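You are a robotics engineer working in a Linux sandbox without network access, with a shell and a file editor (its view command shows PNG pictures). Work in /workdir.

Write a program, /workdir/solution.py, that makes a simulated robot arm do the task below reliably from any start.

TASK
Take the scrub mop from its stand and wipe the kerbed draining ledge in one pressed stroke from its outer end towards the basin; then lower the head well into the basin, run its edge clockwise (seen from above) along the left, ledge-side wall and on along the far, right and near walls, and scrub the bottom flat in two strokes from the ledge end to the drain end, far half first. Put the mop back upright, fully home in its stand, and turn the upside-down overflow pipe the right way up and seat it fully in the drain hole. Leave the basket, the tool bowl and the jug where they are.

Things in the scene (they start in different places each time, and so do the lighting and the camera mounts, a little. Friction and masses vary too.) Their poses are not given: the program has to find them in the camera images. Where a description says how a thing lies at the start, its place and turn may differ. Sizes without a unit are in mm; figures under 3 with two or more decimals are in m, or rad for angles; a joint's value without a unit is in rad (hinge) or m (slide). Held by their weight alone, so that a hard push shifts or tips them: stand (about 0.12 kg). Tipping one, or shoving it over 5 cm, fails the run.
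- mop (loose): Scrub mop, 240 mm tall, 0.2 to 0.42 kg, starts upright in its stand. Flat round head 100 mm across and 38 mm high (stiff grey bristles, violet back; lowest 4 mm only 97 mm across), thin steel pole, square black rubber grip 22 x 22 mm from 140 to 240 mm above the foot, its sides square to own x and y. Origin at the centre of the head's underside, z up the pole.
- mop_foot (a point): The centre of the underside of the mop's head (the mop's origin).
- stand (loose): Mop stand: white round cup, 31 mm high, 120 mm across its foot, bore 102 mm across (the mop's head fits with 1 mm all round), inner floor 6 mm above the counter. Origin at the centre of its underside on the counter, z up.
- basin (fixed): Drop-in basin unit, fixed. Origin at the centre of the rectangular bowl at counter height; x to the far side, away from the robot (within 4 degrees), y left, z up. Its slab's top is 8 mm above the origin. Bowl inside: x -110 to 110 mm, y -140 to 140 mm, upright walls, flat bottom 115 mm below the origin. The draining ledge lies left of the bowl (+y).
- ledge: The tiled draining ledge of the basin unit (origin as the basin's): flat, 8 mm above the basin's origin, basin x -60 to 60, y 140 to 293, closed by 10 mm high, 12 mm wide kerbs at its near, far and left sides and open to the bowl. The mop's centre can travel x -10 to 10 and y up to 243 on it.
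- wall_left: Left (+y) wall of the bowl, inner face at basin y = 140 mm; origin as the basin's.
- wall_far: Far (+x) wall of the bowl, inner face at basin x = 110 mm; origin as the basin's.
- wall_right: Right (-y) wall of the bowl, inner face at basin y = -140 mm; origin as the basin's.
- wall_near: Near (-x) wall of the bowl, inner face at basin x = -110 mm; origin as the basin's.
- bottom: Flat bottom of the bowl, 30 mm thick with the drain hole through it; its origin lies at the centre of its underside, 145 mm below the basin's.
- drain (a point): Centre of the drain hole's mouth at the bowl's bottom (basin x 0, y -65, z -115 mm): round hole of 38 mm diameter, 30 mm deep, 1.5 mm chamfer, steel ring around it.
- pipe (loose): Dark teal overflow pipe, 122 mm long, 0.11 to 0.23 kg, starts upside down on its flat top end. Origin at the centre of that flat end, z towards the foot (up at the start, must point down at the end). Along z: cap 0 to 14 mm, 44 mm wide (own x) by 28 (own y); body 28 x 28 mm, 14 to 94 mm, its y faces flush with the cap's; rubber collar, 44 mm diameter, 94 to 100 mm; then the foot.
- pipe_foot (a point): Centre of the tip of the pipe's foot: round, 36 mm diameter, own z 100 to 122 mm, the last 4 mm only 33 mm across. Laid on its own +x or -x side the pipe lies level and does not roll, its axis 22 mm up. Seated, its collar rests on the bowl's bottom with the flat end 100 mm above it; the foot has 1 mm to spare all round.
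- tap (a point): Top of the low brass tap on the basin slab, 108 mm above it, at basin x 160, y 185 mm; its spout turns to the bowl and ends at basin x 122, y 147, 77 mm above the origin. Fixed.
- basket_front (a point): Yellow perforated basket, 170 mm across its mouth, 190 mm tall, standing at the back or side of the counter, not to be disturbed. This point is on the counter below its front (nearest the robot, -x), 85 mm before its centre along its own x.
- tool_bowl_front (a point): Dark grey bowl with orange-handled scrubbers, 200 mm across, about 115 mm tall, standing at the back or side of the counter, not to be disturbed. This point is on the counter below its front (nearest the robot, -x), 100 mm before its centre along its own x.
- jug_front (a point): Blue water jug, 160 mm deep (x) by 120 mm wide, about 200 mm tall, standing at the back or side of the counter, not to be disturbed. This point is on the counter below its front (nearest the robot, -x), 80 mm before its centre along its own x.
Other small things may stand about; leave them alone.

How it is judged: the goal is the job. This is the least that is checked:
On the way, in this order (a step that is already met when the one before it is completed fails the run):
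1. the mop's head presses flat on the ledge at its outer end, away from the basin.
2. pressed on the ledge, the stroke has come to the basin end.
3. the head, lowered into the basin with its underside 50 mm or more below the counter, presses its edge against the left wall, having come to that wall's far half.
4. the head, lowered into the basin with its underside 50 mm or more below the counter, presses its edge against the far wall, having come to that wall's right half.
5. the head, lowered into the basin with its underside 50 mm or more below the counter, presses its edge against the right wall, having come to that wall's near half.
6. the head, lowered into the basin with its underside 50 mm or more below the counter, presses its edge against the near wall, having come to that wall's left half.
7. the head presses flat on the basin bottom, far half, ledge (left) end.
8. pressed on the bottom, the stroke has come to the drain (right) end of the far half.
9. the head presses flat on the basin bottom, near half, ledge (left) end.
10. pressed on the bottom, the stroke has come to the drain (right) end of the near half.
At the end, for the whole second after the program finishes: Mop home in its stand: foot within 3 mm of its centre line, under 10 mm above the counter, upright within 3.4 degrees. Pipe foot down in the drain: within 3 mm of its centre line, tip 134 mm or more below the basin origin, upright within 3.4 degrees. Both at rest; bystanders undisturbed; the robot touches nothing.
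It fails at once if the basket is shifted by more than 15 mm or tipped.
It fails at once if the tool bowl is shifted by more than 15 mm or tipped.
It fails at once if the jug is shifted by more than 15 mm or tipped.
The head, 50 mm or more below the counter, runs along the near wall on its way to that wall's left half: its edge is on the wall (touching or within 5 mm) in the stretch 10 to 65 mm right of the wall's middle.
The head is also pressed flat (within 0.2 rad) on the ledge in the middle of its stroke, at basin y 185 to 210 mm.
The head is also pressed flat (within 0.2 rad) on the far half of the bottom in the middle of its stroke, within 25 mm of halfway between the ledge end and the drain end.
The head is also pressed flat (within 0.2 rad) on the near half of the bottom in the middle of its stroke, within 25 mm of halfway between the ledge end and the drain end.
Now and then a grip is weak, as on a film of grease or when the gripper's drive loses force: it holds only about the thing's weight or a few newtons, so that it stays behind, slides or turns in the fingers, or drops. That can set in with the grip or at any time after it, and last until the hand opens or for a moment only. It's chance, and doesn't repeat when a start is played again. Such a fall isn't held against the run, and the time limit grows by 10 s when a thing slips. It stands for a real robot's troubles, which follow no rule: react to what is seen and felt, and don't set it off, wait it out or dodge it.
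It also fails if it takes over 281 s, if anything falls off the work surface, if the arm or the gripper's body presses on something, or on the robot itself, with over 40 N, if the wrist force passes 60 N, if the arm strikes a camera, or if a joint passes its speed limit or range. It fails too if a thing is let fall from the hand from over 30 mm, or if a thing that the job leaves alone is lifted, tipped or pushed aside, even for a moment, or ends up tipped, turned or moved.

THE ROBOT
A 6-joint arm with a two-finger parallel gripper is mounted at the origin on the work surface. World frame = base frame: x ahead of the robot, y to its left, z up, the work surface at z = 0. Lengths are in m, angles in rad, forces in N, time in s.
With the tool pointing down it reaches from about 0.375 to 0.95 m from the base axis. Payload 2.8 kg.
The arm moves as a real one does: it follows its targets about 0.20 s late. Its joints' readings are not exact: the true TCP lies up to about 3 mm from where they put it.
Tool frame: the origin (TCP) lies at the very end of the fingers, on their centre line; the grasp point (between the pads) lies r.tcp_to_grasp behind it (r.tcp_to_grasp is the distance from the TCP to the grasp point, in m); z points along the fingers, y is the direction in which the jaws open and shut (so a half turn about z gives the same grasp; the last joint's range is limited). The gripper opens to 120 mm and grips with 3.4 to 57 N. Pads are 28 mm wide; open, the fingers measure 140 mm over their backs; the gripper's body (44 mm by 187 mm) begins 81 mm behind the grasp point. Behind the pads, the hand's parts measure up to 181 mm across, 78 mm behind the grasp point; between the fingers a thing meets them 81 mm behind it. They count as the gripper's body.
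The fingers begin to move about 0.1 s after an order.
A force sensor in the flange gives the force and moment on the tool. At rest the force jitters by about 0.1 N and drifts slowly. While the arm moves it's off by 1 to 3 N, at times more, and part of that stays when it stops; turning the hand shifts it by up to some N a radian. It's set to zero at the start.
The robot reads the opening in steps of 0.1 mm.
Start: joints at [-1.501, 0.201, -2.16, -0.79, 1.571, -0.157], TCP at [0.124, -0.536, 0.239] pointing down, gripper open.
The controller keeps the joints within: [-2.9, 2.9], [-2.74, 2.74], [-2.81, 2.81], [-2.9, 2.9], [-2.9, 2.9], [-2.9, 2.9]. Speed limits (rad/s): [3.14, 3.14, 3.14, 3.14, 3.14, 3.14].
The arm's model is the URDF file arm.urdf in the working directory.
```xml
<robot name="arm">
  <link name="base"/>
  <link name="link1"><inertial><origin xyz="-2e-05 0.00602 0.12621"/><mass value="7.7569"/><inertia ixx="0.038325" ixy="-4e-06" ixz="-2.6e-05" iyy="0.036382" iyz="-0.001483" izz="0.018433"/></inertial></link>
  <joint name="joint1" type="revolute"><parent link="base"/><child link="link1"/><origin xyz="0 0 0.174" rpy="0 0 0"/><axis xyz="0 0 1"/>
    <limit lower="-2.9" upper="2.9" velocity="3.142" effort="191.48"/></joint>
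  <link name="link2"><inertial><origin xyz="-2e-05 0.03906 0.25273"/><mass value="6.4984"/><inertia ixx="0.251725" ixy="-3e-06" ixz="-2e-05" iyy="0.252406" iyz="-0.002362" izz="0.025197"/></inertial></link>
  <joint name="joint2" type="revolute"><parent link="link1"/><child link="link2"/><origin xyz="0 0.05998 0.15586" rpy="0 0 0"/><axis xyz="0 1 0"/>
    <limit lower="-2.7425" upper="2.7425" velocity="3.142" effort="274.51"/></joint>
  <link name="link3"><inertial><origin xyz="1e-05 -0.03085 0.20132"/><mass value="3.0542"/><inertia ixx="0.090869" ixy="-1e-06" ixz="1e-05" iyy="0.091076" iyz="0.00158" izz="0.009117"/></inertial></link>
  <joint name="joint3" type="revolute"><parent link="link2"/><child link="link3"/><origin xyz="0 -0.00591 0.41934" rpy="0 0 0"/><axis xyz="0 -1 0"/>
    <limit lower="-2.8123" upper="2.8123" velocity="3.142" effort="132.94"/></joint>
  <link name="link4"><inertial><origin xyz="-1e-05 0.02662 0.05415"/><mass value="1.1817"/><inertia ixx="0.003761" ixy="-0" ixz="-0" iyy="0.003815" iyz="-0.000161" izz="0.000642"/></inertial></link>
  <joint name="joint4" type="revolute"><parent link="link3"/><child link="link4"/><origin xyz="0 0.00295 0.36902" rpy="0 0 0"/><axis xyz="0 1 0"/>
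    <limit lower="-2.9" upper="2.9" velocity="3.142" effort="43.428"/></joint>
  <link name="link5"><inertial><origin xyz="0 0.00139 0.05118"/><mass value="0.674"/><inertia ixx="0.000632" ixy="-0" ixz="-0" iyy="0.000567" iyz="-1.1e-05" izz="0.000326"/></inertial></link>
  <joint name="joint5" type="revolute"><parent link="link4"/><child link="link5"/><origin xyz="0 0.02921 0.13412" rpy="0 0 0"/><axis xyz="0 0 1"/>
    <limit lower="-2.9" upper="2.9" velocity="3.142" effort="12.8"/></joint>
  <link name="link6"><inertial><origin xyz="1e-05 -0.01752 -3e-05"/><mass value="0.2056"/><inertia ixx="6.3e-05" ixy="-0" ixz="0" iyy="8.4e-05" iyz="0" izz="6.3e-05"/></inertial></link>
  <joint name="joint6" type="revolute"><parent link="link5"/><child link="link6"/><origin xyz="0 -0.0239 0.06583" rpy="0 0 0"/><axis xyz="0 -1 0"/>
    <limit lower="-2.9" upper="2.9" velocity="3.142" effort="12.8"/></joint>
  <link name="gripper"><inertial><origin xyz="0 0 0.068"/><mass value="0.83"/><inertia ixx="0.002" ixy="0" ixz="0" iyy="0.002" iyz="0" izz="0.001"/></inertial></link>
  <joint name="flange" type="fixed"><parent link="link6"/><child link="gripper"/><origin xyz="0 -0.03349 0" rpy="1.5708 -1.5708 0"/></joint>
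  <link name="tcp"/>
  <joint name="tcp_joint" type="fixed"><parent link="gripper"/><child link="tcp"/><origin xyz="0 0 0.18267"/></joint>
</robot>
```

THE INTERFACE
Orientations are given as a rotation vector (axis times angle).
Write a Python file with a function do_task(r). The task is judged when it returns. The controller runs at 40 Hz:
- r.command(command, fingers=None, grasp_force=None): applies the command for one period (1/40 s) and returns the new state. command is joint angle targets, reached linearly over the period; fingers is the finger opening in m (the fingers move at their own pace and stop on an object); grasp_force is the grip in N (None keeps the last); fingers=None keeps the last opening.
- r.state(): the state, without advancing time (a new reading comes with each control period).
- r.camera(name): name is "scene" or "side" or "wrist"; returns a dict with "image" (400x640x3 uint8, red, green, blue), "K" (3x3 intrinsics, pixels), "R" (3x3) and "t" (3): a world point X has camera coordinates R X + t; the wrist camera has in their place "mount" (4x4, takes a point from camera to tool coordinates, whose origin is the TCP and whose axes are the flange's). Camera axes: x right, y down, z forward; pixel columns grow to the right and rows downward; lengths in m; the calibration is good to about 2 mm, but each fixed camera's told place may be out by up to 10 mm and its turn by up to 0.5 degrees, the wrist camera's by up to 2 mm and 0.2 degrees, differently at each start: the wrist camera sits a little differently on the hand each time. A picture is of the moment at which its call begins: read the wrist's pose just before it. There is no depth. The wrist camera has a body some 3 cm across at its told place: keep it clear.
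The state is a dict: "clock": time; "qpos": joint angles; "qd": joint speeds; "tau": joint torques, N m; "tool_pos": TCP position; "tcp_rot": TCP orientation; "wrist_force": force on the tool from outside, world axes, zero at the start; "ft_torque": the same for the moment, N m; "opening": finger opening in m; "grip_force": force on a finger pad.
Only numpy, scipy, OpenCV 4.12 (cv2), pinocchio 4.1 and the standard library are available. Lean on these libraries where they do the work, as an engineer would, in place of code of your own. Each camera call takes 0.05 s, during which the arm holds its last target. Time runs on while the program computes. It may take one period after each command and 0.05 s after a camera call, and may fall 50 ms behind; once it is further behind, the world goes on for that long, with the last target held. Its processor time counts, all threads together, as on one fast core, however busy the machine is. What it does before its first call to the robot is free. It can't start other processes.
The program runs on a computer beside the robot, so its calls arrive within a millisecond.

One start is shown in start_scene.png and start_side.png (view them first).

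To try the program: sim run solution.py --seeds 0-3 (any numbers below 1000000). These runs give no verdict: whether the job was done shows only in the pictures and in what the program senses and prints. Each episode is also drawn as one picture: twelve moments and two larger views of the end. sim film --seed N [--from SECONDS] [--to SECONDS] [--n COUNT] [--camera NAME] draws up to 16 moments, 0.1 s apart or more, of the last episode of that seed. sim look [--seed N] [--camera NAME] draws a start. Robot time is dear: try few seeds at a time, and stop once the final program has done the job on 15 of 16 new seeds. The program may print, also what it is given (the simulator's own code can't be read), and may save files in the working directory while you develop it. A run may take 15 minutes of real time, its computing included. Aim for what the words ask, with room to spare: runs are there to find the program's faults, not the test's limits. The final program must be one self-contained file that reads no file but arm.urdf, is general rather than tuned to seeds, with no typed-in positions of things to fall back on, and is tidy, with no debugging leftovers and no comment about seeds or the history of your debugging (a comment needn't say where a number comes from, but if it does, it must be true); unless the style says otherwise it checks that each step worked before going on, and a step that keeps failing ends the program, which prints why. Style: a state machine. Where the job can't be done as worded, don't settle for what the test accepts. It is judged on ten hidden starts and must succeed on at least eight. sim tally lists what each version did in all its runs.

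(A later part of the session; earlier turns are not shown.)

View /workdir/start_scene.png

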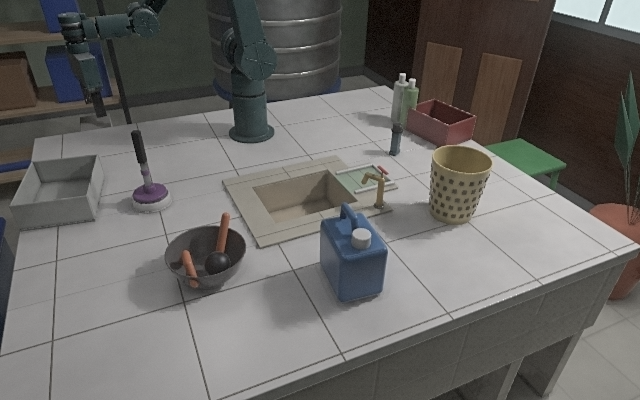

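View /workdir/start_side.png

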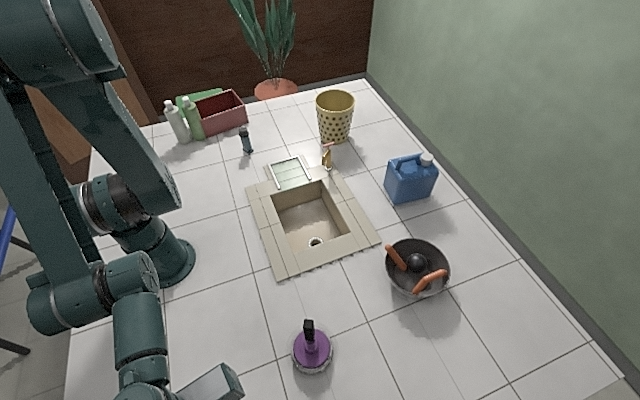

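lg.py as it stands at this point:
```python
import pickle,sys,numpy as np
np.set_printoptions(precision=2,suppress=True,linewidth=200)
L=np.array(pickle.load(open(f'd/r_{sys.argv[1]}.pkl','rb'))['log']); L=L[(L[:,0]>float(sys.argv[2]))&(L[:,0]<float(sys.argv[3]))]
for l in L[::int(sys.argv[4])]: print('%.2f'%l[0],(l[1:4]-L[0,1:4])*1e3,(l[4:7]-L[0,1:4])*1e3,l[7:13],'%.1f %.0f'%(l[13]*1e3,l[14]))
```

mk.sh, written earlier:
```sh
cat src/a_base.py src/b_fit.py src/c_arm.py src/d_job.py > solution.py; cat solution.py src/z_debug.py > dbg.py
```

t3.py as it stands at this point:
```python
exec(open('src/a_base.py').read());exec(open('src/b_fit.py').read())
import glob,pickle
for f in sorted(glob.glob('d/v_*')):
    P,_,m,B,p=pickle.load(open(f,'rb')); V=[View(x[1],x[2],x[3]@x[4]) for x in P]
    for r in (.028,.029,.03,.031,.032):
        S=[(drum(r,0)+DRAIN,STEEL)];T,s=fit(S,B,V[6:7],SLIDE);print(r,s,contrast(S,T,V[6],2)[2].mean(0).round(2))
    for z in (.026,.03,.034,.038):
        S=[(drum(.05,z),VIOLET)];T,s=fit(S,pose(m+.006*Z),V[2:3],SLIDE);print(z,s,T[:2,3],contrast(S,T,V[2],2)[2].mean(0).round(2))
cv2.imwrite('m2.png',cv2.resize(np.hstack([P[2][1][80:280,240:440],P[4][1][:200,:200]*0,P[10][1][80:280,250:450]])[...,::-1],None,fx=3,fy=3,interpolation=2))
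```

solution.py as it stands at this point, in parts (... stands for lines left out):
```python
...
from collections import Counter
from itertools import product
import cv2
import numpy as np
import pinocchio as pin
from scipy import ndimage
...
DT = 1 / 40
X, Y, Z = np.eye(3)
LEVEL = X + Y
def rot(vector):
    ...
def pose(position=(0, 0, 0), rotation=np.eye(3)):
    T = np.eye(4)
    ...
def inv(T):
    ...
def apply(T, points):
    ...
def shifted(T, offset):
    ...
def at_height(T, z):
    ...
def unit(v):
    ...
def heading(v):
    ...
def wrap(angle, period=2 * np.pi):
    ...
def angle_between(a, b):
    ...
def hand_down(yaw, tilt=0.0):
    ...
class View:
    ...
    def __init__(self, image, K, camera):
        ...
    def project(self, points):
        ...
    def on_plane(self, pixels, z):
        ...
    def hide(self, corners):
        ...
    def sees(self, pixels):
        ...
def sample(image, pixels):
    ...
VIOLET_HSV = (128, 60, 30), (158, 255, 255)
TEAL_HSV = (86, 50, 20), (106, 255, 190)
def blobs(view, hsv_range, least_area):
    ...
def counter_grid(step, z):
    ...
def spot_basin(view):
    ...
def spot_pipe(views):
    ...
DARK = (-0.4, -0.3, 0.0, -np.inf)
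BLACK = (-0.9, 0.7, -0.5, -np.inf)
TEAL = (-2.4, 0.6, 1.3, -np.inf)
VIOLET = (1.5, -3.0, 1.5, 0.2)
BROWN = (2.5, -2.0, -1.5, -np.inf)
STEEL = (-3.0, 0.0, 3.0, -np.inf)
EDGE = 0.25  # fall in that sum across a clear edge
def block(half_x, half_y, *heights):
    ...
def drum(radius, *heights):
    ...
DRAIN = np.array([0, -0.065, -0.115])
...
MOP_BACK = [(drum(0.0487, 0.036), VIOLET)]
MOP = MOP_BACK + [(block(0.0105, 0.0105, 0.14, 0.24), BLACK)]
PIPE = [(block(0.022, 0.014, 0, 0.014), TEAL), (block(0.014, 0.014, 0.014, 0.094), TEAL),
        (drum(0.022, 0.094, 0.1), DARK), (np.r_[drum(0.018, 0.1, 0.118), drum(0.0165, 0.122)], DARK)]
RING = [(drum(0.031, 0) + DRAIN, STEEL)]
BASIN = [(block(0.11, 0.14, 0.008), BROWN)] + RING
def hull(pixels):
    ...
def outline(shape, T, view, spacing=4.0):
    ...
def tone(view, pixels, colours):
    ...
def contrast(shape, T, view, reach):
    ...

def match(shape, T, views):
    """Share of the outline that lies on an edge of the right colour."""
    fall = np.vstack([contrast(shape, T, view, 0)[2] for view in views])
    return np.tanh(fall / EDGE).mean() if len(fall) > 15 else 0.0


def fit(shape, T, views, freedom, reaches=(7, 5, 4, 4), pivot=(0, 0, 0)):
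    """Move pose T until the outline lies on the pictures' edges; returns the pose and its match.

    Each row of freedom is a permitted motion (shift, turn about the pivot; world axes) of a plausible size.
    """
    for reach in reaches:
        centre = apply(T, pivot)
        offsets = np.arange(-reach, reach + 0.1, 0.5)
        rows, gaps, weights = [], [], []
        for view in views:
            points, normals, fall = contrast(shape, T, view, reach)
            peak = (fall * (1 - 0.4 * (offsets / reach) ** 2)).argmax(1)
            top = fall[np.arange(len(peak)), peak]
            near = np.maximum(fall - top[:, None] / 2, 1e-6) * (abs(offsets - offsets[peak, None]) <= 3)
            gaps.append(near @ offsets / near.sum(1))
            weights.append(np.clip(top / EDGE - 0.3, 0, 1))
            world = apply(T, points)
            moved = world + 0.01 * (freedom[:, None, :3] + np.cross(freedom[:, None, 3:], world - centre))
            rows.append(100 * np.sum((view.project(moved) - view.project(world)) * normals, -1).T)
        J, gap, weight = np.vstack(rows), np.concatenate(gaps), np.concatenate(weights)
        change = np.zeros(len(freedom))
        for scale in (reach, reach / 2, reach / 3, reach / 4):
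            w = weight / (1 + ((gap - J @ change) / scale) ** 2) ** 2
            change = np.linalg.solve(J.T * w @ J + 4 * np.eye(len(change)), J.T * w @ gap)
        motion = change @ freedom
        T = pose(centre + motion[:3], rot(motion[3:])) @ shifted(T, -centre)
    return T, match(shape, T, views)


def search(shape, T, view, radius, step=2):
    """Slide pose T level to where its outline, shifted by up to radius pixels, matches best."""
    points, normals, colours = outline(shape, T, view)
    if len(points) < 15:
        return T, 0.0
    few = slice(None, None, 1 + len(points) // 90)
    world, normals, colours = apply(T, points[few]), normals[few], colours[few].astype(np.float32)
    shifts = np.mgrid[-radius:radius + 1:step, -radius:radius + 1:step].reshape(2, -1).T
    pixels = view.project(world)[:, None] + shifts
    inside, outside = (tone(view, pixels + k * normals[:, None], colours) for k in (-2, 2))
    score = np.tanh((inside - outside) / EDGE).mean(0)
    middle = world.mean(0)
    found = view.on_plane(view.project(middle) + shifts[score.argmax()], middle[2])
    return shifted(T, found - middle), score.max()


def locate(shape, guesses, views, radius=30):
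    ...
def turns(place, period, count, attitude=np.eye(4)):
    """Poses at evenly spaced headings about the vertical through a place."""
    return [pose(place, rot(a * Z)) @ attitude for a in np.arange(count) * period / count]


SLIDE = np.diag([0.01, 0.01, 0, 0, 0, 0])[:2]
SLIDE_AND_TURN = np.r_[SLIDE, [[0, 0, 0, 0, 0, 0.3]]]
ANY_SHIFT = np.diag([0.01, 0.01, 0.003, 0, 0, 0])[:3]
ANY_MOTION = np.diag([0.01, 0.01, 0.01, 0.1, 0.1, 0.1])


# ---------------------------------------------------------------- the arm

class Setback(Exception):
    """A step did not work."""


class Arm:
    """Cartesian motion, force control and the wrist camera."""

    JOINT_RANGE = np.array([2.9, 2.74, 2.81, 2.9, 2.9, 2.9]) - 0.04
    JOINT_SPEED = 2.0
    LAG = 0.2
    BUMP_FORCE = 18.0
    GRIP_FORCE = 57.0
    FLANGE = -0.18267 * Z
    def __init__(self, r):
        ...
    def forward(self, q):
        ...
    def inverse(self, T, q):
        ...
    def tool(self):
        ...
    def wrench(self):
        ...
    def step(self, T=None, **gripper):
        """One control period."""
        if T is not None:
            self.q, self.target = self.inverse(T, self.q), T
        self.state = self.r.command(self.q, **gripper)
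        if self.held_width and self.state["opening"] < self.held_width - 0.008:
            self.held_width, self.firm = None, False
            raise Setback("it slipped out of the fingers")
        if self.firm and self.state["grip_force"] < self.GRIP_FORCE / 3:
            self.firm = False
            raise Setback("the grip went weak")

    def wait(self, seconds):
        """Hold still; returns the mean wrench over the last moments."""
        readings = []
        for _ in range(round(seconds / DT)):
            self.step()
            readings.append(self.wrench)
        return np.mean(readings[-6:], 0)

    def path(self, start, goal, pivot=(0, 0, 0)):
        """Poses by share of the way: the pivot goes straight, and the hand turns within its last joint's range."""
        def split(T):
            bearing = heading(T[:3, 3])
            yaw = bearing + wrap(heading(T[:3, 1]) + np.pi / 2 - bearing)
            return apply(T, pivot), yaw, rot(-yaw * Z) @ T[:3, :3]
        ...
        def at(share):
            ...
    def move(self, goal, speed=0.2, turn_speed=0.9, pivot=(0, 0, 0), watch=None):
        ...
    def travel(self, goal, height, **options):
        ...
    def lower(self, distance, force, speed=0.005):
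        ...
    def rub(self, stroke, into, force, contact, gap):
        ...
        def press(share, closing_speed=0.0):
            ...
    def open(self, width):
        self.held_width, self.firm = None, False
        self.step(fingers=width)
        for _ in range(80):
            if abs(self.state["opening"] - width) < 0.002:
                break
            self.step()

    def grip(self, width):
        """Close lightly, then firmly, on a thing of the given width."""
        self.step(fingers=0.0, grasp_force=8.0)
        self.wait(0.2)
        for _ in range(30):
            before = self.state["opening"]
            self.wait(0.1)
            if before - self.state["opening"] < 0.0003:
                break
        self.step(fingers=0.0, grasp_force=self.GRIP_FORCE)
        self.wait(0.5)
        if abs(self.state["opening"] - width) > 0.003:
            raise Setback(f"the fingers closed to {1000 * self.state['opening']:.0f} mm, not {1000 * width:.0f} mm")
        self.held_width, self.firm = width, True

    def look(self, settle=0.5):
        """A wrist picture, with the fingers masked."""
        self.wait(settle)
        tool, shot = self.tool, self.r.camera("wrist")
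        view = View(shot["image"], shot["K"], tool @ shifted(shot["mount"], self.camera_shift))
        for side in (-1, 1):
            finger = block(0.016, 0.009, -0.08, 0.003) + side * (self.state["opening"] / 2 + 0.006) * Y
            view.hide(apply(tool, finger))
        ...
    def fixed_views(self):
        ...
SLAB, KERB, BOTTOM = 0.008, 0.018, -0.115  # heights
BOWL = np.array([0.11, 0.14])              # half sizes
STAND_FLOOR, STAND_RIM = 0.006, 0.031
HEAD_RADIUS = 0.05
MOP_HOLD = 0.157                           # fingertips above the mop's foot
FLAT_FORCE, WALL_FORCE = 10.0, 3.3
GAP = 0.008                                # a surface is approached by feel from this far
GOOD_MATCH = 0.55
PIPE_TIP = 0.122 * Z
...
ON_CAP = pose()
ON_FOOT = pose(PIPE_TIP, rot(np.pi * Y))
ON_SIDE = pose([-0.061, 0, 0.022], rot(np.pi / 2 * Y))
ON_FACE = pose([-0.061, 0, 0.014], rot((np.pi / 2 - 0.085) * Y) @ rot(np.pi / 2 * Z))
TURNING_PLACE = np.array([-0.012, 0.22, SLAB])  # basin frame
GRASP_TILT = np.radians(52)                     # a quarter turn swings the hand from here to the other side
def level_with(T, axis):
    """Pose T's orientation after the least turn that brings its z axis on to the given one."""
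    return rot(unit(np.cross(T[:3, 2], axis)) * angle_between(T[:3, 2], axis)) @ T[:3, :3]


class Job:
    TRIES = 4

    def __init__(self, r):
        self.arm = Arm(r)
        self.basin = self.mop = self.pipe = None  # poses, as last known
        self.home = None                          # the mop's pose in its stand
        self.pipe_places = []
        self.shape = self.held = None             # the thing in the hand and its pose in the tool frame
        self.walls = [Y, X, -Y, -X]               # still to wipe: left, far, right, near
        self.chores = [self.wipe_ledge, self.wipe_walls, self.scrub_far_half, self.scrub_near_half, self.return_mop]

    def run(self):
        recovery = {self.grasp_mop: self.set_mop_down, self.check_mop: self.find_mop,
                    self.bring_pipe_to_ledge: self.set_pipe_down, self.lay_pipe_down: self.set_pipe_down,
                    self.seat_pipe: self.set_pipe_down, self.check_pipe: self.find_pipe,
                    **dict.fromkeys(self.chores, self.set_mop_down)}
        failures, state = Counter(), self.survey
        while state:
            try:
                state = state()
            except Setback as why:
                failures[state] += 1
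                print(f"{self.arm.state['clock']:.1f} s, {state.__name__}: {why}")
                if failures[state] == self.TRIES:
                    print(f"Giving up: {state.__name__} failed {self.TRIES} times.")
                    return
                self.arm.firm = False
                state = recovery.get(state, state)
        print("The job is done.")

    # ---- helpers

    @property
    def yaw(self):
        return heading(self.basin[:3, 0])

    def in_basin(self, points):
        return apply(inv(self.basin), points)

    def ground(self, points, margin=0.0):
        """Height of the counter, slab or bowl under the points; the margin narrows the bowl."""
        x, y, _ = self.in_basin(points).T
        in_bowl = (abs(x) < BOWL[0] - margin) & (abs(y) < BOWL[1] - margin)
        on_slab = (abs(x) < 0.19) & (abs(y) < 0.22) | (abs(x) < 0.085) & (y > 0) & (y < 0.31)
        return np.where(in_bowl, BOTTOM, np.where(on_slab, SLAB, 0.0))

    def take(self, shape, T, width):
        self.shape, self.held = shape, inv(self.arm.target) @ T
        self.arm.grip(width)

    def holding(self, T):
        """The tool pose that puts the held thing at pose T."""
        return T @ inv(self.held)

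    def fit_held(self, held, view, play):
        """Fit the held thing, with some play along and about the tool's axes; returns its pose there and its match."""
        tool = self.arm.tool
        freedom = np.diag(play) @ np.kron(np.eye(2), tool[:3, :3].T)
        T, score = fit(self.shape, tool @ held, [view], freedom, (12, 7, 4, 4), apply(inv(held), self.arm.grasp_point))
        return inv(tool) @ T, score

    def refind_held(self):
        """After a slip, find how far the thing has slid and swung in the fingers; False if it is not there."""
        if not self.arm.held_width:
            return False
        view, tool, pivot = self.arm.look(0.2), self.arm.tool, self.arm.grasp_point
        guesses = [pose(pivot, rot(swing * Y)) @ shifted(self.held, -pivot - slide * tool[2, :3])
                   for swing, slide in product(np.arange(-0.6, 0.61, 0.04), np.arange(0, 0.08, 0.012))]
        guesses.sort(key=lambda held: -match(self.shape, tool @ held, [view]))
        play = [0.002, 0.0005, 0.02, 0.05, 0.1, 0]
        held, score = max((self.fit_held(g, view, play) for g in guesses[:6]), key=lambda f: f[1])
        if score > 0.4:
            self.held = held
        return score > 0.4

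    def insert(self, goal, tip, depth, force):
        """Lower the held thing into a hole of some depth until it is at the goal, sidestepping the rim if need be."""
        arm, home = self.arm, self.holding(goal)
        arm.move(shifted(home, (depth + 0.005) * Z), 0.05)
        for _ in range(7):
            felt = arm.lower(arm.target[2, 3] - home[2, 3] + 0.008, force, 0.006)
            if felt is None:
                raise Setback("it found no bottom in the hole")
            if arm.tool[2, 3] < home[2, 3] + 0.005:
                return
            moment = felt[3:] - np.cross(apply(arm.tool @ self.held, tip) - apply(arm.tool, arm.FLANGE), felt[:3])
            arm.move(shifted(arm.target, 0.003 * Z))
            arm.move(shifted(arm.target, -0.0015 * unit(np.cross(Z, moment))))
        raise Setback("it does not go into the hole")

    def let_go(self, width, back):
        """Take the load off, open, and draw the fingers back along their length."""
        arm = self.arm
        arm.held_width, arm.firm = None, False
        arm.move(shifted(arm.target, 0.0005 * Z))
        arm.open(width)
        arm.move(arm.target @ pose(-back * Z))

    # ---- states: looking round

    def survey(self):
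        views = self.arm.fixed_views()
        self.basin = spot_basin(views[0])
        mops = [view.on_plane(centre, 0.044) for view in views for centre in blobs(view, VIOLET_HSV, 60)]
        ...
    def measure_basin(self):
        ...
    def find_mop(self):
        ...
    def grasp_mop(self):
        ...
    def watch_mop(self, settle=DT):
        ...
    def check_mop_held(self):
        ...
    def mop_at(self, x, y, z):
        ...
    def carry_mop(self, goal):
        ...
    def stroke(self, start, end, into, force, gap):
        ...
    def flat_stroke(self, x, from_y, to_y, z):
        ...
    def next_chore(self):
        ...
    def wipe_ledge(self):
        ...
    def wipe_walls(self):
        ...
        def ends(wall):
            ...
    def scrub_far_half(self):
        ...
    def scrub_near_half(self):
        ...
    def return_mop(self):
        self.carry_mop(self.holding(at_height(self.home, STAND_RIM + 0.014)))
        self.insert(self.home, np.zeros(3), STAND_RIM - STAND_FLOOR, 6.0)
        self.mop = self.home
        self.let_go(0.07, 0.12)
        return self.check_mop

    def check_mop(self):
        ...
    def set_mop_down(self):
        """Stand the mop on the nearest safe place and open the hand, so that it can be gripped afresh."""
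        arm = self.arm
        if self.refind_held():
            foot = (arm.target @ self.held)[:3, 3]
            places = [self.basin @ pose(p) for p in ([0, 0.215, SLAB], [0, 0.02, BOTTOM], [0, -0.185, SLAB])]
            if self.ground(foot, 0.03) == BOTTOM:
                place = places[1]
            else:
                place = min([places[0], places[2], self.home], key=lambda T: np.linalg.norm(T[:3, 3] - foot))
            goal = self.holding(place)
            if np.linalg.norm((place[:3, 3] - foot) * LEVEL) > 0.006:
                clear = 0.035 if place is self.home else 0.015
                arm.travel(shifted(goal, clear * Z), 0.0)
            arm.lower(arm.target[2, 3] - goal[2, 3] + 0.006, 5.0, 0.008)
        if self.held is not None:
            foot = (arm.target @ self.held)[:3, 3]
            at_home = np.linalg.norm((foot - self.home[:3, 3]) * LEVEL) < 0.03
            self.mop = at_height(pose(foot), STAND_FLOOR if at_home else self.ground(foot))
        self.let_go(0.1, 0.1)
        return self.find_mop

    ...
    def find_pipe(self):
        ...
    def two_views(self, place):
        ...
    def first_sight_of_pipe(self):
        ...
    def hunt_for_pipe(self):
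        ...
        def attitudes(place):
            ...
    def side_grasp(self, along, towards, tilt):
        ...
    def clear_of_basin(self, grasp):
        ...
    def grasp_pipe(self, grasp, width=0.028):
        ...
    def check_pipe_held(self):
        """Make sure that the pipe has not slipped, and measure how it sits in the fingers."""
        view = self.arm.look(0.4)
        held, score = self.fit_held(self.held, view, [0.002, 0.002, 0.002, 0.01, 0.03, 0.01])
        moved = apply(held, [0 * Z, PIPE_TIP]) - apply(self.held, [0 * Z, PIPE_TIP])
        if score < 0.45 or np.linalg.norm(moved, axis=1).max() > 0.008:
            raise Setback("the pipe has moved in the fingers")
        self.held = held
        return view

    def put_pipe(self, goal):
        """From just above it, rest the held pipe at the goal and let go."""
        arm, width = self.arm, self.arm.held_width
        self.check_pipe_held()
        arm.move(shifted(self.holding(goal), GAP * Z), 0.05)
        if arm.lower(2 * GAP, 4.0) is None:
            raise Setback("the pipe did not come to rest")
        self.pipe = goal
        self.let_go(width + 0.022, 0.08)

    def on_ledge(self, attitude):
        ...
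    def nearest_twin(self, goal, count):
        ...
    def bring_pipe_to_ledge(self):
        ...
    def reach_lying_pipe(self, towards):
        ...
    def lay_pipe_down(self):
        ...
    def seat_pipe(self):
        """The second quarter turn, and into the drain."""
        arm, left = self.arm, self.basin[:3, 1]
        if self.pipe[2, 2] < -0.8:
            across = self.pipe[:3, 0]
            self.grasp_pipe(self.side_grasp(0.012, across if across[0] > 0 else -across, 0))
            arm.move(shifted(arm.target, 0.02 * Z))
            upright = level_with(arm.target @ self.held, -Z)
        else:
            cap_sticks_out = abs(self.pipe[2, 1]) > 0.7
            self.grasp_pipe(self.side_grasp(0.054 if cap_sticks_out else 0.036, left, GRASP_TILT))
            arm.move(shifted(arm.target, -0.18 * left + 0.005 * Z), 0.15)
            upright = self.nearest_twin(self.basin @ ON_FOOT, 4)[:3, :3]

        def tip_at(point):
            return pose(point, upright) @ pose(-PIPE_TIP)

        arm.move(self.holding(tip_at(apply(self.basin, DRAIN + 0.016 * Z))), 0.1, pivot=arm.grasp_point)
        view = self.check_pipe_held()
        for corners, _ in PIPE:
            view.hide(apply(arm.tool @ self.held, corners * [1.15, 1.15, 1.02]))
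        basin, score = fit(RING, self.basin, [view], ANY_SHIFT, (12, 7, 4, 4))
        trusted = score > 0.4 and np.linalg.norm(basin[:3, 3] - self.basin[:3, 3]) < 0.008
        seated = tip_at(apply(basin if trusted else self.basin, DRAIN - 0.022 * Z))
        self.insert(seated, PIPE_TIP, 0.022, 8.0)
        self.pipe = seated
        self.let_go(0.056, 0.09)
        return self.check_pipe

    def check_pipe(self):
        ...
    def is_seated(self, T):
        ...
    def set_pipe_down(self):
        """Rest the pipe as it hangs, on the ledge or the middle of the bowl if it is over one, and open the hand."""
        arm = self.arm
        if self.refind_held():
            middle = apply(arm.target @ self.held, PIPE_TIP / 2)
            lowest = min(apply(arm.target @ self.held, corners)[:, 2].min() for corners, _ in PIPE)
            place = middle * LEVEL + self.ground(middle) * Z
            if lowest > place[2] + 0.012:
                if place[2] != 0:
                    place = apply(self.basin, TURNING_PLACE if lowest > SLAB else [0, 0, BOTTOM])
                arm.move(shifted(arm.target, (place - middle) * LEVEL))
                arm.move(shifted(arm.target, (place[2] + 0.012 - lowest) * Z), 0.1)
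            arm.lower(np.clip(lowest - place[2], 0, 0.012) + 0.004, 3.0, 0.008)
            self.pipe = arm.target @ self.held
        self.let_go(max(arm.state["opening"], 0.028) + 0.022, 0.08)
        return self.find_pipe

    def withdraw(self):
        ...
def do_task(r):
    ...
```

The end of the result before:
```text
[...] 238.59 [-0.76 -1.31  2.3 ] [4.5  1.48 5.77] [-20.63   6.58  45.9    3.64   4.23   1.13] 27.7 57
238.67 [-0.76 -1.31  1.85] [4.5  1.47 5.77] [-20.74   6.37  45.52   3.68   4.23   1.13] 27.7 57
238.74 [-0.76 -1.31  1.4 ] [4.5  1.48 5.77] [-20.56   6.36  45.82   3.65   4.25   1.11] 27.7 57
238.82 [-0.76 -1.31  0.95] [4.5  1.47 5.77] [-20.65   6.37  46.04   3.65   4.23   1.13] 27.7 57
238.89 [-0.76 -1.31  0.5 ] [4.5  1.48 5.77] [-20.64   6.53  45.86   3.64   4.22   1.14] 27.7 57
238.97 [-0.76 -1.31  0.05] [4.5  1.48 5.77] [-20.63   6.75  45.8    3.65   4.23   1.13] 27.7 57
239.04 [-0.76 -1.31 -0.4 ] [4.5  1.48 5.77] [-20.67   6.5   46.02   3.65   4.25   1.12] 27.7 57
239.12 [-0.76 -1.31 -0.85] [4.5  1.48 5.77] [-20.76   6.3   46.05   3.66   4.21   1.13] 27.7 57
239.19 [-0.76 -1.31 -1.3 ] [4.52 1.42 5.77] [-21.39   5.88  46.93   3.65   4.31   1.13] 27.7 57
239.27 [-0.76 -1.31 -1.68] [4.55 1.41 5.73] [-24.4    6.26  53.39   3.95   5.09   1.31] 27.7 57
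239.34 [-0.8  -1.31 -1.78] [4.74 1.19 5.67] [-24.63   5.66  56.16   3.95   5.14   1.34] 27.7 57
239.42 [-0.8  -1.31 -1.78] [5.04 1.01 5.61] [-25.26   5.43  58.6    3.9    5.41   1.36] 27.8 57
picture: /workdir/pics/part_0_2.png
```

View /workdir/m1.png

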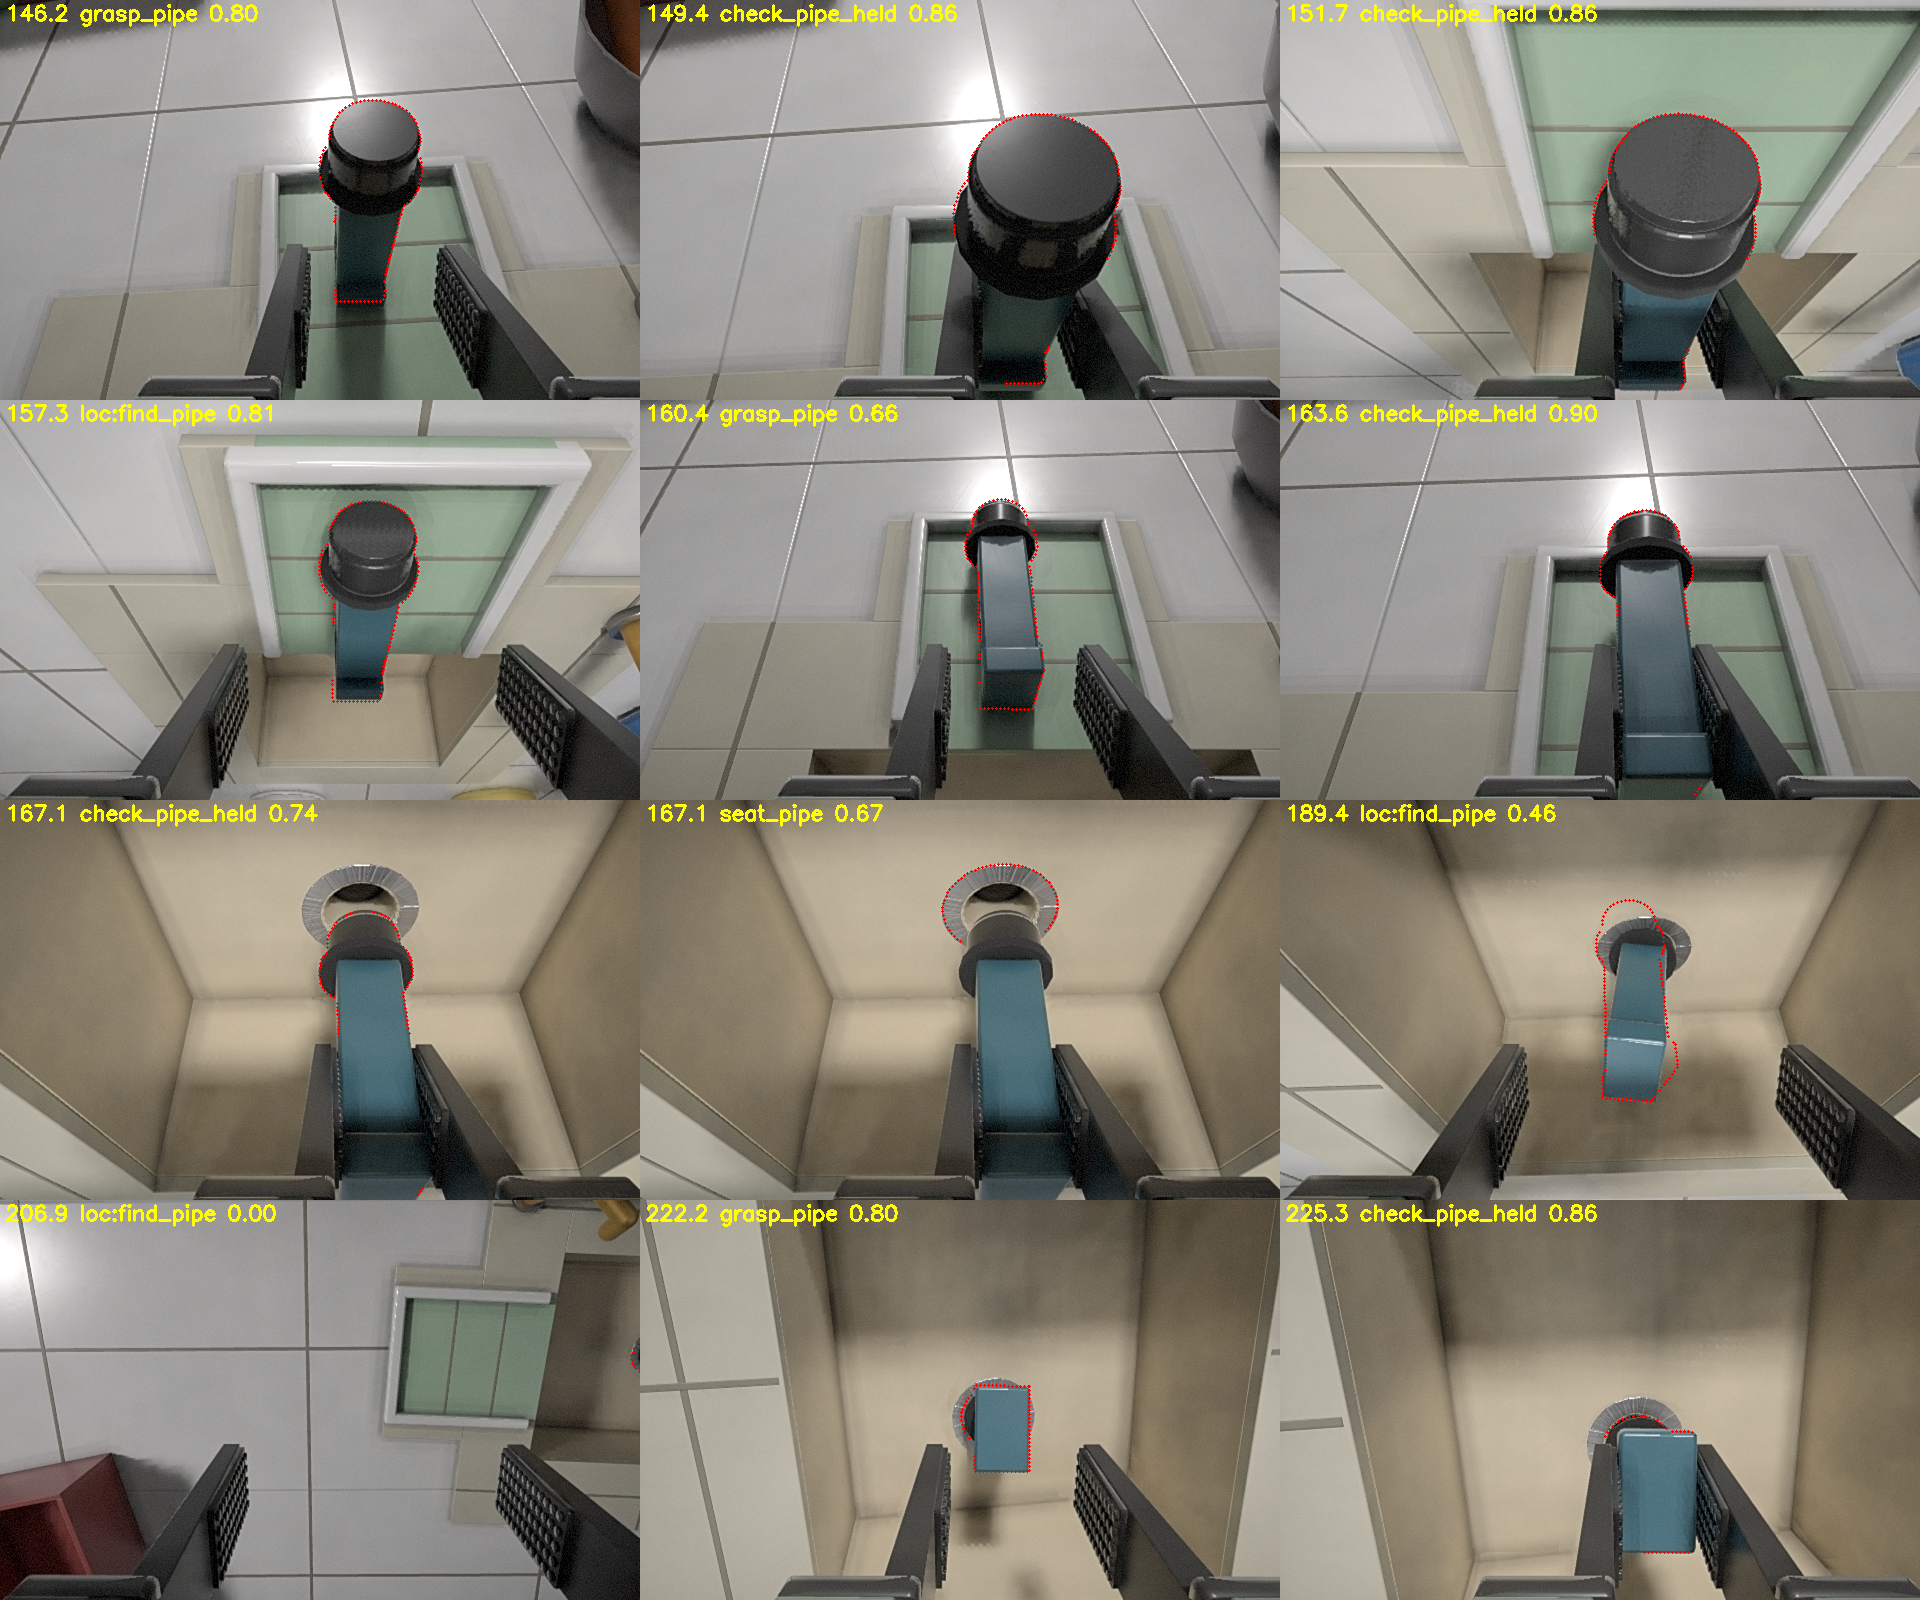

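```bash
cd /workdir; python3 lg.py 55619 75.2 81.6 6; echo; python3 lg.py 55619 130.6 140.2 16
```

```text
75.21 [0. 0. 0.] [-0.18 -0.03  0.63] [-0.61  2.5  -1.68 -0.03  0.02 -0.  ] 21.7 57
75.36 [ 0.    0.   -0.61] [-0.29 -0.04 -0.01] [-0.6   3.15 -1.52 -0.02 -0.01 -0.03] 21.7 57
75.51 [ 0.    0.   -1.21] [ 0.39 -0.02 -0.23] [-0.9   2.23 -1.92 -0.01 -0.04 -0.02] 21.7 57
75.66 [ 0.   0.  -1.5] [ 0.79  0.06 -0.35] [-1.74  1.65  1.51 -0.04  0.2   0.01] 21.7 57
75.81 [ 0.    0.   -1.53] [ 1.06  0.02 -0.39] [-2.19  1.61  4.16 -0.07  0.32  0.  ] 21.7 57
75.96 [ 0.   0.  -1.5] [ 1.17 -0.03 -0.41] [-1.89  0.94  6.46 -0.1   0.4   0.02] 21.7 57
76.11 [ 0.    0.   -1.52] [ 1.18 -0.03 -0.42] [-2.59  0.81  6.46 -0.12  0.42  0.05] 21.7 57
76.26 [-0.02 -0.54 -1.54] [ 1.18 -0.03 -0.41] [-2.31  0.82  6.38 -0.12  0.42  0.02] 21.7 57
76.41 [-0.1  -2.37 -1.57] [ 1.18 -0.03 -0.42] [-2.05  0.78  6.73 -0.13  0.43  0.03] 21.7 57
76.56 [-0.24 -5.49 -1.65] [ 1.24  0.05 -0.41] [-1.89  1.56  4.77 -0.06  0.31  0.02] 21.7 57
76.71 [-0.42 -9.91 -1.86] [ 1.39 -0.66 -0.57] [-1.3   4.56  1.93  0.5   0.1   0.01] 21.7 57
76.86 [ -0.67 -15.58  -2.06] [ 2.04 -6.47 -0.53] [-0.6   3.77  1.4   0.34  0.05 -0.02] 21.7 57
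77.01 [ -0.93 -21.61  -2.01] [  1.69 -12.6   -0.6 ] [-0.29  4.26  6.3   0.51  0.12 -0.03] 21.7 57
77.16 [ -1.18 -27.64  -1.9 ] [  1.75 -18.64  -0.61] [-0.14  4.61  8.71  0.55  0.14 -0.01] 21.7 57
77.31 [ -1.44 -33.67  -1.81] [  1.86 -24.54  -0.62] [-0.08  5.64 11.3   0.59  0.16 -0.04] 21.7 57
77.46 [ -1.7  -39.7   -1.64] [  1.94 -30.44  -0.63] [-0.2   5.85 12.51  0.64  0.17 -0.06] 21.7 57
77.61 [ -1.96 -45.73  -1.44] [  2.01 -36.36  -0.64] [ 0.35  6.28 14.57  0.69  0.15 -0.03] 21.7 57
77.76 [ -2.22 -51.76  -1.18] [  2.04 -42.27  -0.65] [ 0.35  6.81 16.58  0.74  0.16 -0.04] 21.7 57
77.91 [ -2.48 -57.79  -0.92] [  2.01 -48.21  -0.65] [ 0.21  6.89 17.01  0.78  0.07 -0.05] 21.7 57
78.06 [ -2.74 -63.82  -0.79] [  1.4  -54.36  -0.65] [ 0.98  6.52 14.99  0.75  0.05 -0.02] 21.7 57
78.21 [ -2.99 -69.85  -0.61] [  0.97 -60.42  -0.65] [ 0.37  5.97 15.2   0.74  0.03 -0.04] 21.7 57
78.36 [ -3.25 -75.88  -0.45] [  0.53 -66.49  -0.65] [ 0.02  6.55 14.62  0.76  0.   -0.02] 21.7 57
78.51 [ -3.51 -81.91  -0.3 ] [  0.11 -72.54  -0.65] [-0.11  6.17 13.89  0.75 -0.02  0.  ] 21.7 57
78.66 [ -3.77 -87.94  -0.15] [ -0.29 -78.6   -0.65] [ 0.18  5.83 13.66  0.76 -0.07 -0.03] 21.7 57
78.81 [ -4.03 -93.97  -0.02] [ -0.69 -84.66  -0.65] [-0.05  6.84 13.78  0.73 -0.08 -0.01] 21.7 57
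78.96 [  -4.29 -100.      0.12] [ -1.09 -90.73  -0.65] [-0.21  6.46 13.91  0.73 -0.12  0.02] 21.7 57
79.11 [  -4.54 -106.03    0.21] [ -1.48 -96.79  -0.65] [-0.18  5.28 12.8   0.7  -0.16 -0.  ] 21.7 57
79.26 [  -4.8  -112.06    0.32] [  -1.84 -102.85   -0.65] [ 0.28  6.17 12.08  0.73 -0.17 -0.02] 21.7 57
79.41 [  -5.06 -118.1     0.42] [  -2.19 -108.91   -0.65] [-0.04  5.34 11.55  0.7  -0.21 -0.01] 21.7 57
79.56 [  -5.32 -124.13    0.51] [  -2.54 -114.98   -0.65] [-0.42  5.85 12.04  0.69 -0.22 -0.01] 21.7 57
79.71 [  -5.58 -130.16    0.55] [  -2.88 -121.03   -0.64] [ 0.27  5.66 10.73  0.67 -0.25  0.01] 21.7 57
79.86 [  -5.84 -136.19    0.65] [  -3.2  -127.08   -0.65] [-0.78  4.81 11.05  0.69 -0.24 -0.  ] 21.7 57
80.01 [  -6.09 -142.22    0.71] [  -3.53 -133.14   -0.64] [ 0.21  5.33 10.17  0.67 -0.26 -0.  ] 21.7 57
80.16 [  -6.35 -148.25    0.73] [  -3.83 -139.19   -0.65] [-0.97  4.99  9.88  0.67 -0.29 -0.02] 21.7 57
80.31 [  -6.61 -154.28    0.82] [  -4.14 -145.24   -0.65] [ 0.16  4.59 10.13  0.62 -0.28  0.01] 21.7 57
80.46 [  -6.84 -159.55    0.86] [  -4.51 -151.24   -0.64] [ 0.35  4.91 10.1   0.63 -0.29  0.01] 21.7 57
80.61 [  -7.01 -163.54    0.92] [  -4.89 -156.64   -0.64] [-0.54  5.66  9.7   0.61 -0.3  -0.  ] 21.7 57
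80.76 [  -7.12 -166.23    0.94] [  -5.23 -160.9    -0.64] [-0.14  5.33  9.37  0.65 -0.29  0.  ] 21.7 57
80.91 [  -7.18 -167.63    1.02] [  -5.48 -163.89   -0.64] [-0.1   5.08 10.17  0.64 -0.3   0.01] 21.7 57
81.06 [  -7.19 -167.85    1.08] [  -5.63 -165.61   -0.65] [-0.62  5.11  9.86  0.63 -0.32 -0.01] 21.7 57
81.21 [  -7.19 -167.85    1.12] [  -5.68 -166.17   -0.64] [-0.28  4.64 10.07  0.64 -0.31 -0.01] 21.7 57
81.36 [  -7.19 -167.85    2.5 ] [  -5.7  -166.29   -0.64] [-0.48  4.92  9.77  0.63 -0.3  -0.01] 21.7 57
81.51 [  -7.19 -167.85    7.6 ] [  -6.92 -167.25   -0.33] [ 0.58  2.9  -1.03  0.08 -0.17  0.01] 21.7 57

130.62 [0. 0. 0.] [-0.   -0.38 -0.28] [ 0.33  1.29 -0.04  0.01  0.01 -0.03] 100.0 0
131.07 [ 0.   -0.    9.07] [ 0.2  -0.3   5.32] [ 0.71  0.9  -0.16 -0.   -0.01  0.01] 100.0 0
131.47 [ 0.02 -0.27  9.07] [ 0.17 -0.4   8.93] [ 0.53  1.62 -0.24  0.03  0.01 -0.01] 100.0 0
131.87 [ 0.11 -1.59  9.07] [ 2.59 -0.22 11.35] [ 0.59  1.16  0.39  0.04 -0.03 -0.02] 100.0 0
132.27 [ 0.3  -4.43  9.07] [ 1.22 -2.58 12.12] [-0.    1.21 -0.2   0.03  0.04 -0.03] 100.0 0
132.67 [ 0.6  -8.85  9.07] [ 1.78 -6.02 12.56] [ 0.59  1.75  0.64  0.04  0.1  -0.02] 100.0 0
133.07 [  0.99 -14.58   9.07] [ 1.97 -9.63 12.75] [ 0.4   3.25  1.38 -0.    0.18 -0.03] 100.0 0
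133.47 [  1.44 -21.18   9.07] [  2.06 -14.21  12.83] [-0.8   2.22 -0.02 -0.04  0.29 -0.03] 100.0 0
133.87 [  1.91 -28.03   9.07] [  2.92 -21.24  12.37] [-1.9   2.83  0.29 -0.18  0.34 -0.03] 100.0 0
134.27 [  2.35 -34.5    9.07] [  3.55 -28.55  11.53] [-3.4   2.5   0.89 -0.35  0.34 -0.02] 100.0 0
134.67 [  2.72 -40.02   9.07] [  2.01 -35.12   7.95] [-2.71  2.22  0.9  -0.49  0.24 -0.02] 100.0 0
135.07 [  3.   -44.15   9.07] [ -0.02 -39.89   6.14] [-4.14  1.36  1.57 -0.59  0.12 -0.  ] 100.0 0
135.47 [  3.18 -46.69   9.07] [ -0.17 -43.05   5.94] [-3.6   1.54  1.19 -0.64  0.03 -0.02] 100.0 0
135.87 [  3.25 -47.77   9.07] [ -0.47 -44.65   5.87] [-3.87  1.68  0.75 -0.66 -0.02 -0.02] 100.0 0
136.27 [  3.26 -47.93   9.07] [  2.48 -47.39   8.38] [-3.72  1.03  0.81 -0.68 -0.01 -0.01] 100.0 0
136.67 [  3.26 -47.93 -51.16] [  5.11 -48.    -8.58] [-2.76  1.1   2.59 -0.61 -0.02 -0.02] 100.0 0
137.07 [  3.26 -47.93 -75.91] [  3.32 -47.93 -71.87] [-3.41  1.67  1.23 -0.68 -0.03  0.  ] 93.8 0
137.47 [  3.26 -47.93 -75.91] [  3.59 -47.93 -75.38] [-4.11  1.22  1.05 -0.66 -0.01 -0.01] 50.0 0
137.92 [  3.26 -47.89 -75.94] [  3.6  -48.16 -75.76] [-3.53  0.98  0.84 -0.67 -0.01 -0.01] 50.0 0
138.32 [  3.48 -32.51 -87.77] [  5.33 -45.8  -79.29] [-2.56  0.29  1.34 -0.66 -0.02 -0.03] 50.0 0
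138.72 [   3.94   -0.44 -112.45] [   5.13  -17.5  -102.08] [-3.49  1.11  0.71 -0.67  0.01 -0.03] 50.0 0
139.12 [   4.07    8.09 -119.01] [   4.64    4.43 -118.51] [-3.15  1.56  0.69 -0.68  0.03 -0.  ] 50.0 0
139.52 [   4.07    8.09 -119.01] [   4.37    7.94 -118.55] [-3.4   0.52  0.84 -0.72 -0.02 -0.04] 28.2 8
139.92 [   4.07    8.09 -119.01] [   4.2     8.3  -118.53] [-3.39  0.28  1.89 -0.52 -0.02 -0.02] 27.9 17
```

```bash
cd /workdir; python3 - <<'E'
s=open('src/b_fit.py').read()
i=s.index("    Each row of freedom");j=s.index("def search")
s=s[:i]+'''    Each row of freedom is a permitted motion (shift, turn about the pivot; world axes) of a plausible size.
    The outline may also swell or shrink by a pixel or so, since light and blur move all edges that way.
    """
    moved_so_far = np.zeros(len(freedom) + 1)
    for reach in reaches:
        centre = apply(T, pivot)
        offsets = np.arange(-reach, reach + 0.1, 0.5)
        rows, gaps, weights = [], [], []
        for view in views:
            points, normals, fall = contrast(shape, T, view, reach)
            peak = (fall * (1 - 0.4 * (offsets / reach) ** 2)).argmax(1)
            top = fall[np.arange(len(peak)), peak]
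            near = np.maximum(fall - top[:, None] / 2, 1e-6) * (abs(offsets - offsets[peak, None]) <= 3)
            gaps.append(near @ offsets / near.sum(1))
            weights.append(np.clip(top / EDGE - 0.3, 0, 1))
            world = apply(T, points)
            nudged = world + 0.01 * (freedom[:, None, :3] + np.cross(freedom[:, None, 3:], world - centre))
            rows.append(100 * np.sum((view.project(nudged) - view.project(world)) * normals, -1).T)
        gap, weight = np.concatenate(gaps), np.concatenate(weights) / 6  # neighbouring points err together
        J = np.c_[np.vstack(rows), np.full(len(gap), swell)]
        change = np.zeros(J.shape[1])
        for scale in (reach, reach / 2, reach / 3, reach / 3):
            w = weight / (1 + ((gap - J @ change) / scale) ** 2) ** 2
            change = np.linalg.solve(J.T * w @ J + np.eye(len(change)), J.T * w @ gap - moved_so_far)
        moved_so_far[:-1] += change[:-1]
        motion = change[:-1] @ freedom
        T = pose(centre + motion[:3], rot(motion[3:])) @ shifted(T, -centre)
    return T, match(shape, T, views)


'''+s[j:]
s=s.replace("pivot=(0, 0, 0)):","pivot=(0, 0, 0), swell=0.6):")
s=s.replace("contrast(shape, T, view, 0)[2] for view in views])","contrast(shape, T, view, 1)[2] for view in views]).max(1)")
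open('src/b_fit.py','w').write(s)

s=open('src/c_arm.py').read()
i=s.index("    def lower");j=s.index("    def rub")
s=s[:i]+'''    def lower(self, distance, zero, speed=0.005, patience=0.3):
        """Go down by feel, giving way sideways, until something bears a light force and does not yield.

        Returns how it was being pushed sideways just before that, or None if nothing bore it within the distance.
        """
        floor, felt, guidance, borne = self.target[2, 3] - distance, np.zeros(3), np.zeros(3), []
        while self.target[2, 3] > floor:
            felt += 0.5 * ((self.wrench - zero)[:3] - felt)
            if felt[2] < 0.4 * self.LIGHT_FORCE:
                guidance += 0.12 * (felt * LEVEL - guidance)
            borne = borne + [self.tool[2, 3]] if felt[2] > 0.6 * self.LIGHT_FORCE else []
            if len(borne) > patience / DT and borne[-round(patience / DT)] - borne[-1] < 0.0002:
                return guidance
            sideways = (felt - np.clip(felt, -0.6, 0.6)) * LEVEL
            down = speed if felt[2] < 0.3 * self.LIGHT_FORCE else 0.0003 * (self.LIGHT_FORCE - felt[2])
            self.step(shifted(self.target, (0.0006 * sideways - down * Z) * DT))
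        return None

    def unload(self, zero):
        """Rise until nothing bears on the hand; joint friction can keep it pressed for some millimetres."""
        for _ in range(60):
            if (self.wrench - zero)[2] < 1.0:
                break
            self.step(shifted(self.target, 0.006 * DT * Z))

'''+s[j:]
s=s.replace("    GRIP_FORCE =","    LIGHT_FORCE = 4.0\n    GRIP_FORCE =")
i=s.index("    def grip(");j=s.index("    def look")
s=s[:i]+'''    def grip(self, width):
        """Close lightly, then firmly, on a thing of the given width; open and close anew if the grip feels weak."""
        for _ in range(3):
            self.step(fingers=0.0, grasp_force=8.0)
            self.wait(0.45)
            self.step(fingers=0.0, grasp_force=self.GRIP_FORCE)
            self.wait(0.45)
            opening = self.state["opening"]
            if abs(opening - width) > 0.004:
                raise Setback(f"the fingers closed to {1000 * opening:.0f} mm, not {1000 * width:.0f} mm")
            if self.state["grip_force"] > 0.6 * self.GRIP_FORCE:
                self.held_width, self.firm = width, True
                return
            self.open(width + 0.022)
            self.wait(0.2)
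        raise Setback("the grip stays weak")

'''+s[j:]
s=s.replace("self.GRIP_FORCE / 3","0.4 * self.GRIP_FORCE")
open('src/c_arm.py','w').write(s)

s=open('src/d_job.py').read()
i=s.index("    def insert");j=s.index("    # ---- states: looking")
s=s[:i]+'''    def insert(self, goal, depth):
        """Lower the held thing into a hole of some depth until it is at the goal.

        If it lands on the rim, it is tried again the way the hole's side pushed it, or else round about.
        """
        arm, home = self.arm, self.holding(goal)
        round_about = [radius * rot(angle * Z) @ Y for radius in (0.002, 0.004) for angle in (0, 3.1, 1.6, 4.7)]
        arm.move(shifted(home, (depth + 0.004) * Z), 0.05)
        zero = arm.wait(0.5)
        for offset in round_about:
            guidance = arm.lower(arm.target[2, 3] - home[2, 3] - depth + 0.009, zero, 0.004, patience=0.8)
            if guidance is None:
                arm.lower(depth - 0.013, zero, 0.01)
                if arm.lower(arm.target[2, 3] - home[2, 3] + 0.009, zero, patience=0.5) is None:
                    raise Setback("it found no bottom in the hole")
                return
            arm.unload(zero)
            if np.linalg.norm(guidance) > 0.6:
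                aside = shifted(arm.tool, 0.0015 * unit(guidance))
            else:
                aside = shifted(home, offset)
            arm.move(pose([*aside[:2, 3], arm.target[2, 3] + 0.001], home[:3, :3]))
            arm.wait(0.3)
        raise Setback("it does not go into the hole")

    def let_go(self, width, back):
        """Open, and draw the fingers back along their length."""
        self.arm.open(width)
        self.arm.wait(0.2)
        self.arm.move(self.arm.target @ pose(-back * Z))
        self.held = None

'''+s[j:]
s=s.replace("self.insert(self.home, np.zeros(3), STAND_RIM - STAND_FLOOR, 6.0)","self.insert(self.home, STAND_RIM - STAND_FLOOR)").replace("self.insert(seated, PIPE_TIP, 0.022, 8.0)","self.insert(seated, 0.022)")
s=s.replace("+ 0.006, 5.0, 0.008)","+ 0.006, arm.wait(0.3), 0.008)").replace("arm.lower(2 * GAP, 4.0)","arm.lower(2 * GAP, arm.wait(0.5))").replace("+ 0.004, 3.0, 0.008)","+ 0.004, arm.wait(0.3), 0.008)")
s=s.replace("T, score = fit(self.shape, tool @ held, [view], freedom, (12, 7, 4, 4), apply(inv(held), self.arm.grasp_point))","""pivot, swell = apply(inv(held), self.arm.grasp_point), 1.0 if self.shape is PIPE else 0.2
        T, score = fit(self.shape, tool @ held, [view], freedom, (12, 7, 4, 4), pivot, swell)""")
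s=s.replace("[0.002, 0.002, 0.002, 0.01, 0.03, 0.01]","[0.001, 0.001, 0.0007, 0.01, 0.02, 0.01]")
open('src/d_job.py','w').write(s)
E
sh mk.sh; cat > t4.py <<'E'
exec(open('solution.py').read())
class R:
    tcp_to_grasp=.0115
    def state(s): return {'qpos':[.3,.2,-2.16,-.79,1.57,1.]}
a=Arm(R()); A=pose([.514,.253,.166],hand_down(-.75)); B=pose([.517,.205,.175],hand_down(1.53,.9))
q=a.inverse(A,a.q); at=a.path(A,B)
for s in np.linspace(0,1,11): q=a.inverse(at(s),q); print(q.round(2))
E
python3 t4.py
```

```text
[ 0.31  0.4  -2.16 -0.99  1.57  1.06]
[ 0.33  0.41 -2.2  -1.11  1.5   0.85]
[ 0.33  0.44 -2.27 -1.28  1.47  0.62]
[ 0.32  0.48 -2.34 -1.5   1.47  0.38]
[ 0.29  0.55 -2.4  -1.74  1.52  0.12]
[ 0.24  0.63 -2.45 -1.95  1.64 -0.14]
[ 0.16  0.7  -2.48 -2.09  1.8  -0.4 ]
[ 0.06  0.73 -2.49 -2.13  2.   -0.68]
[-0.02  0.71 -2.49 -2.    2.2  -0.97]
[-0.09  0.62 -2.46 -1.68  2.36 -1.32]
[-0.14  0.48 -2.36 -1.15  2.47 -1.72]
```

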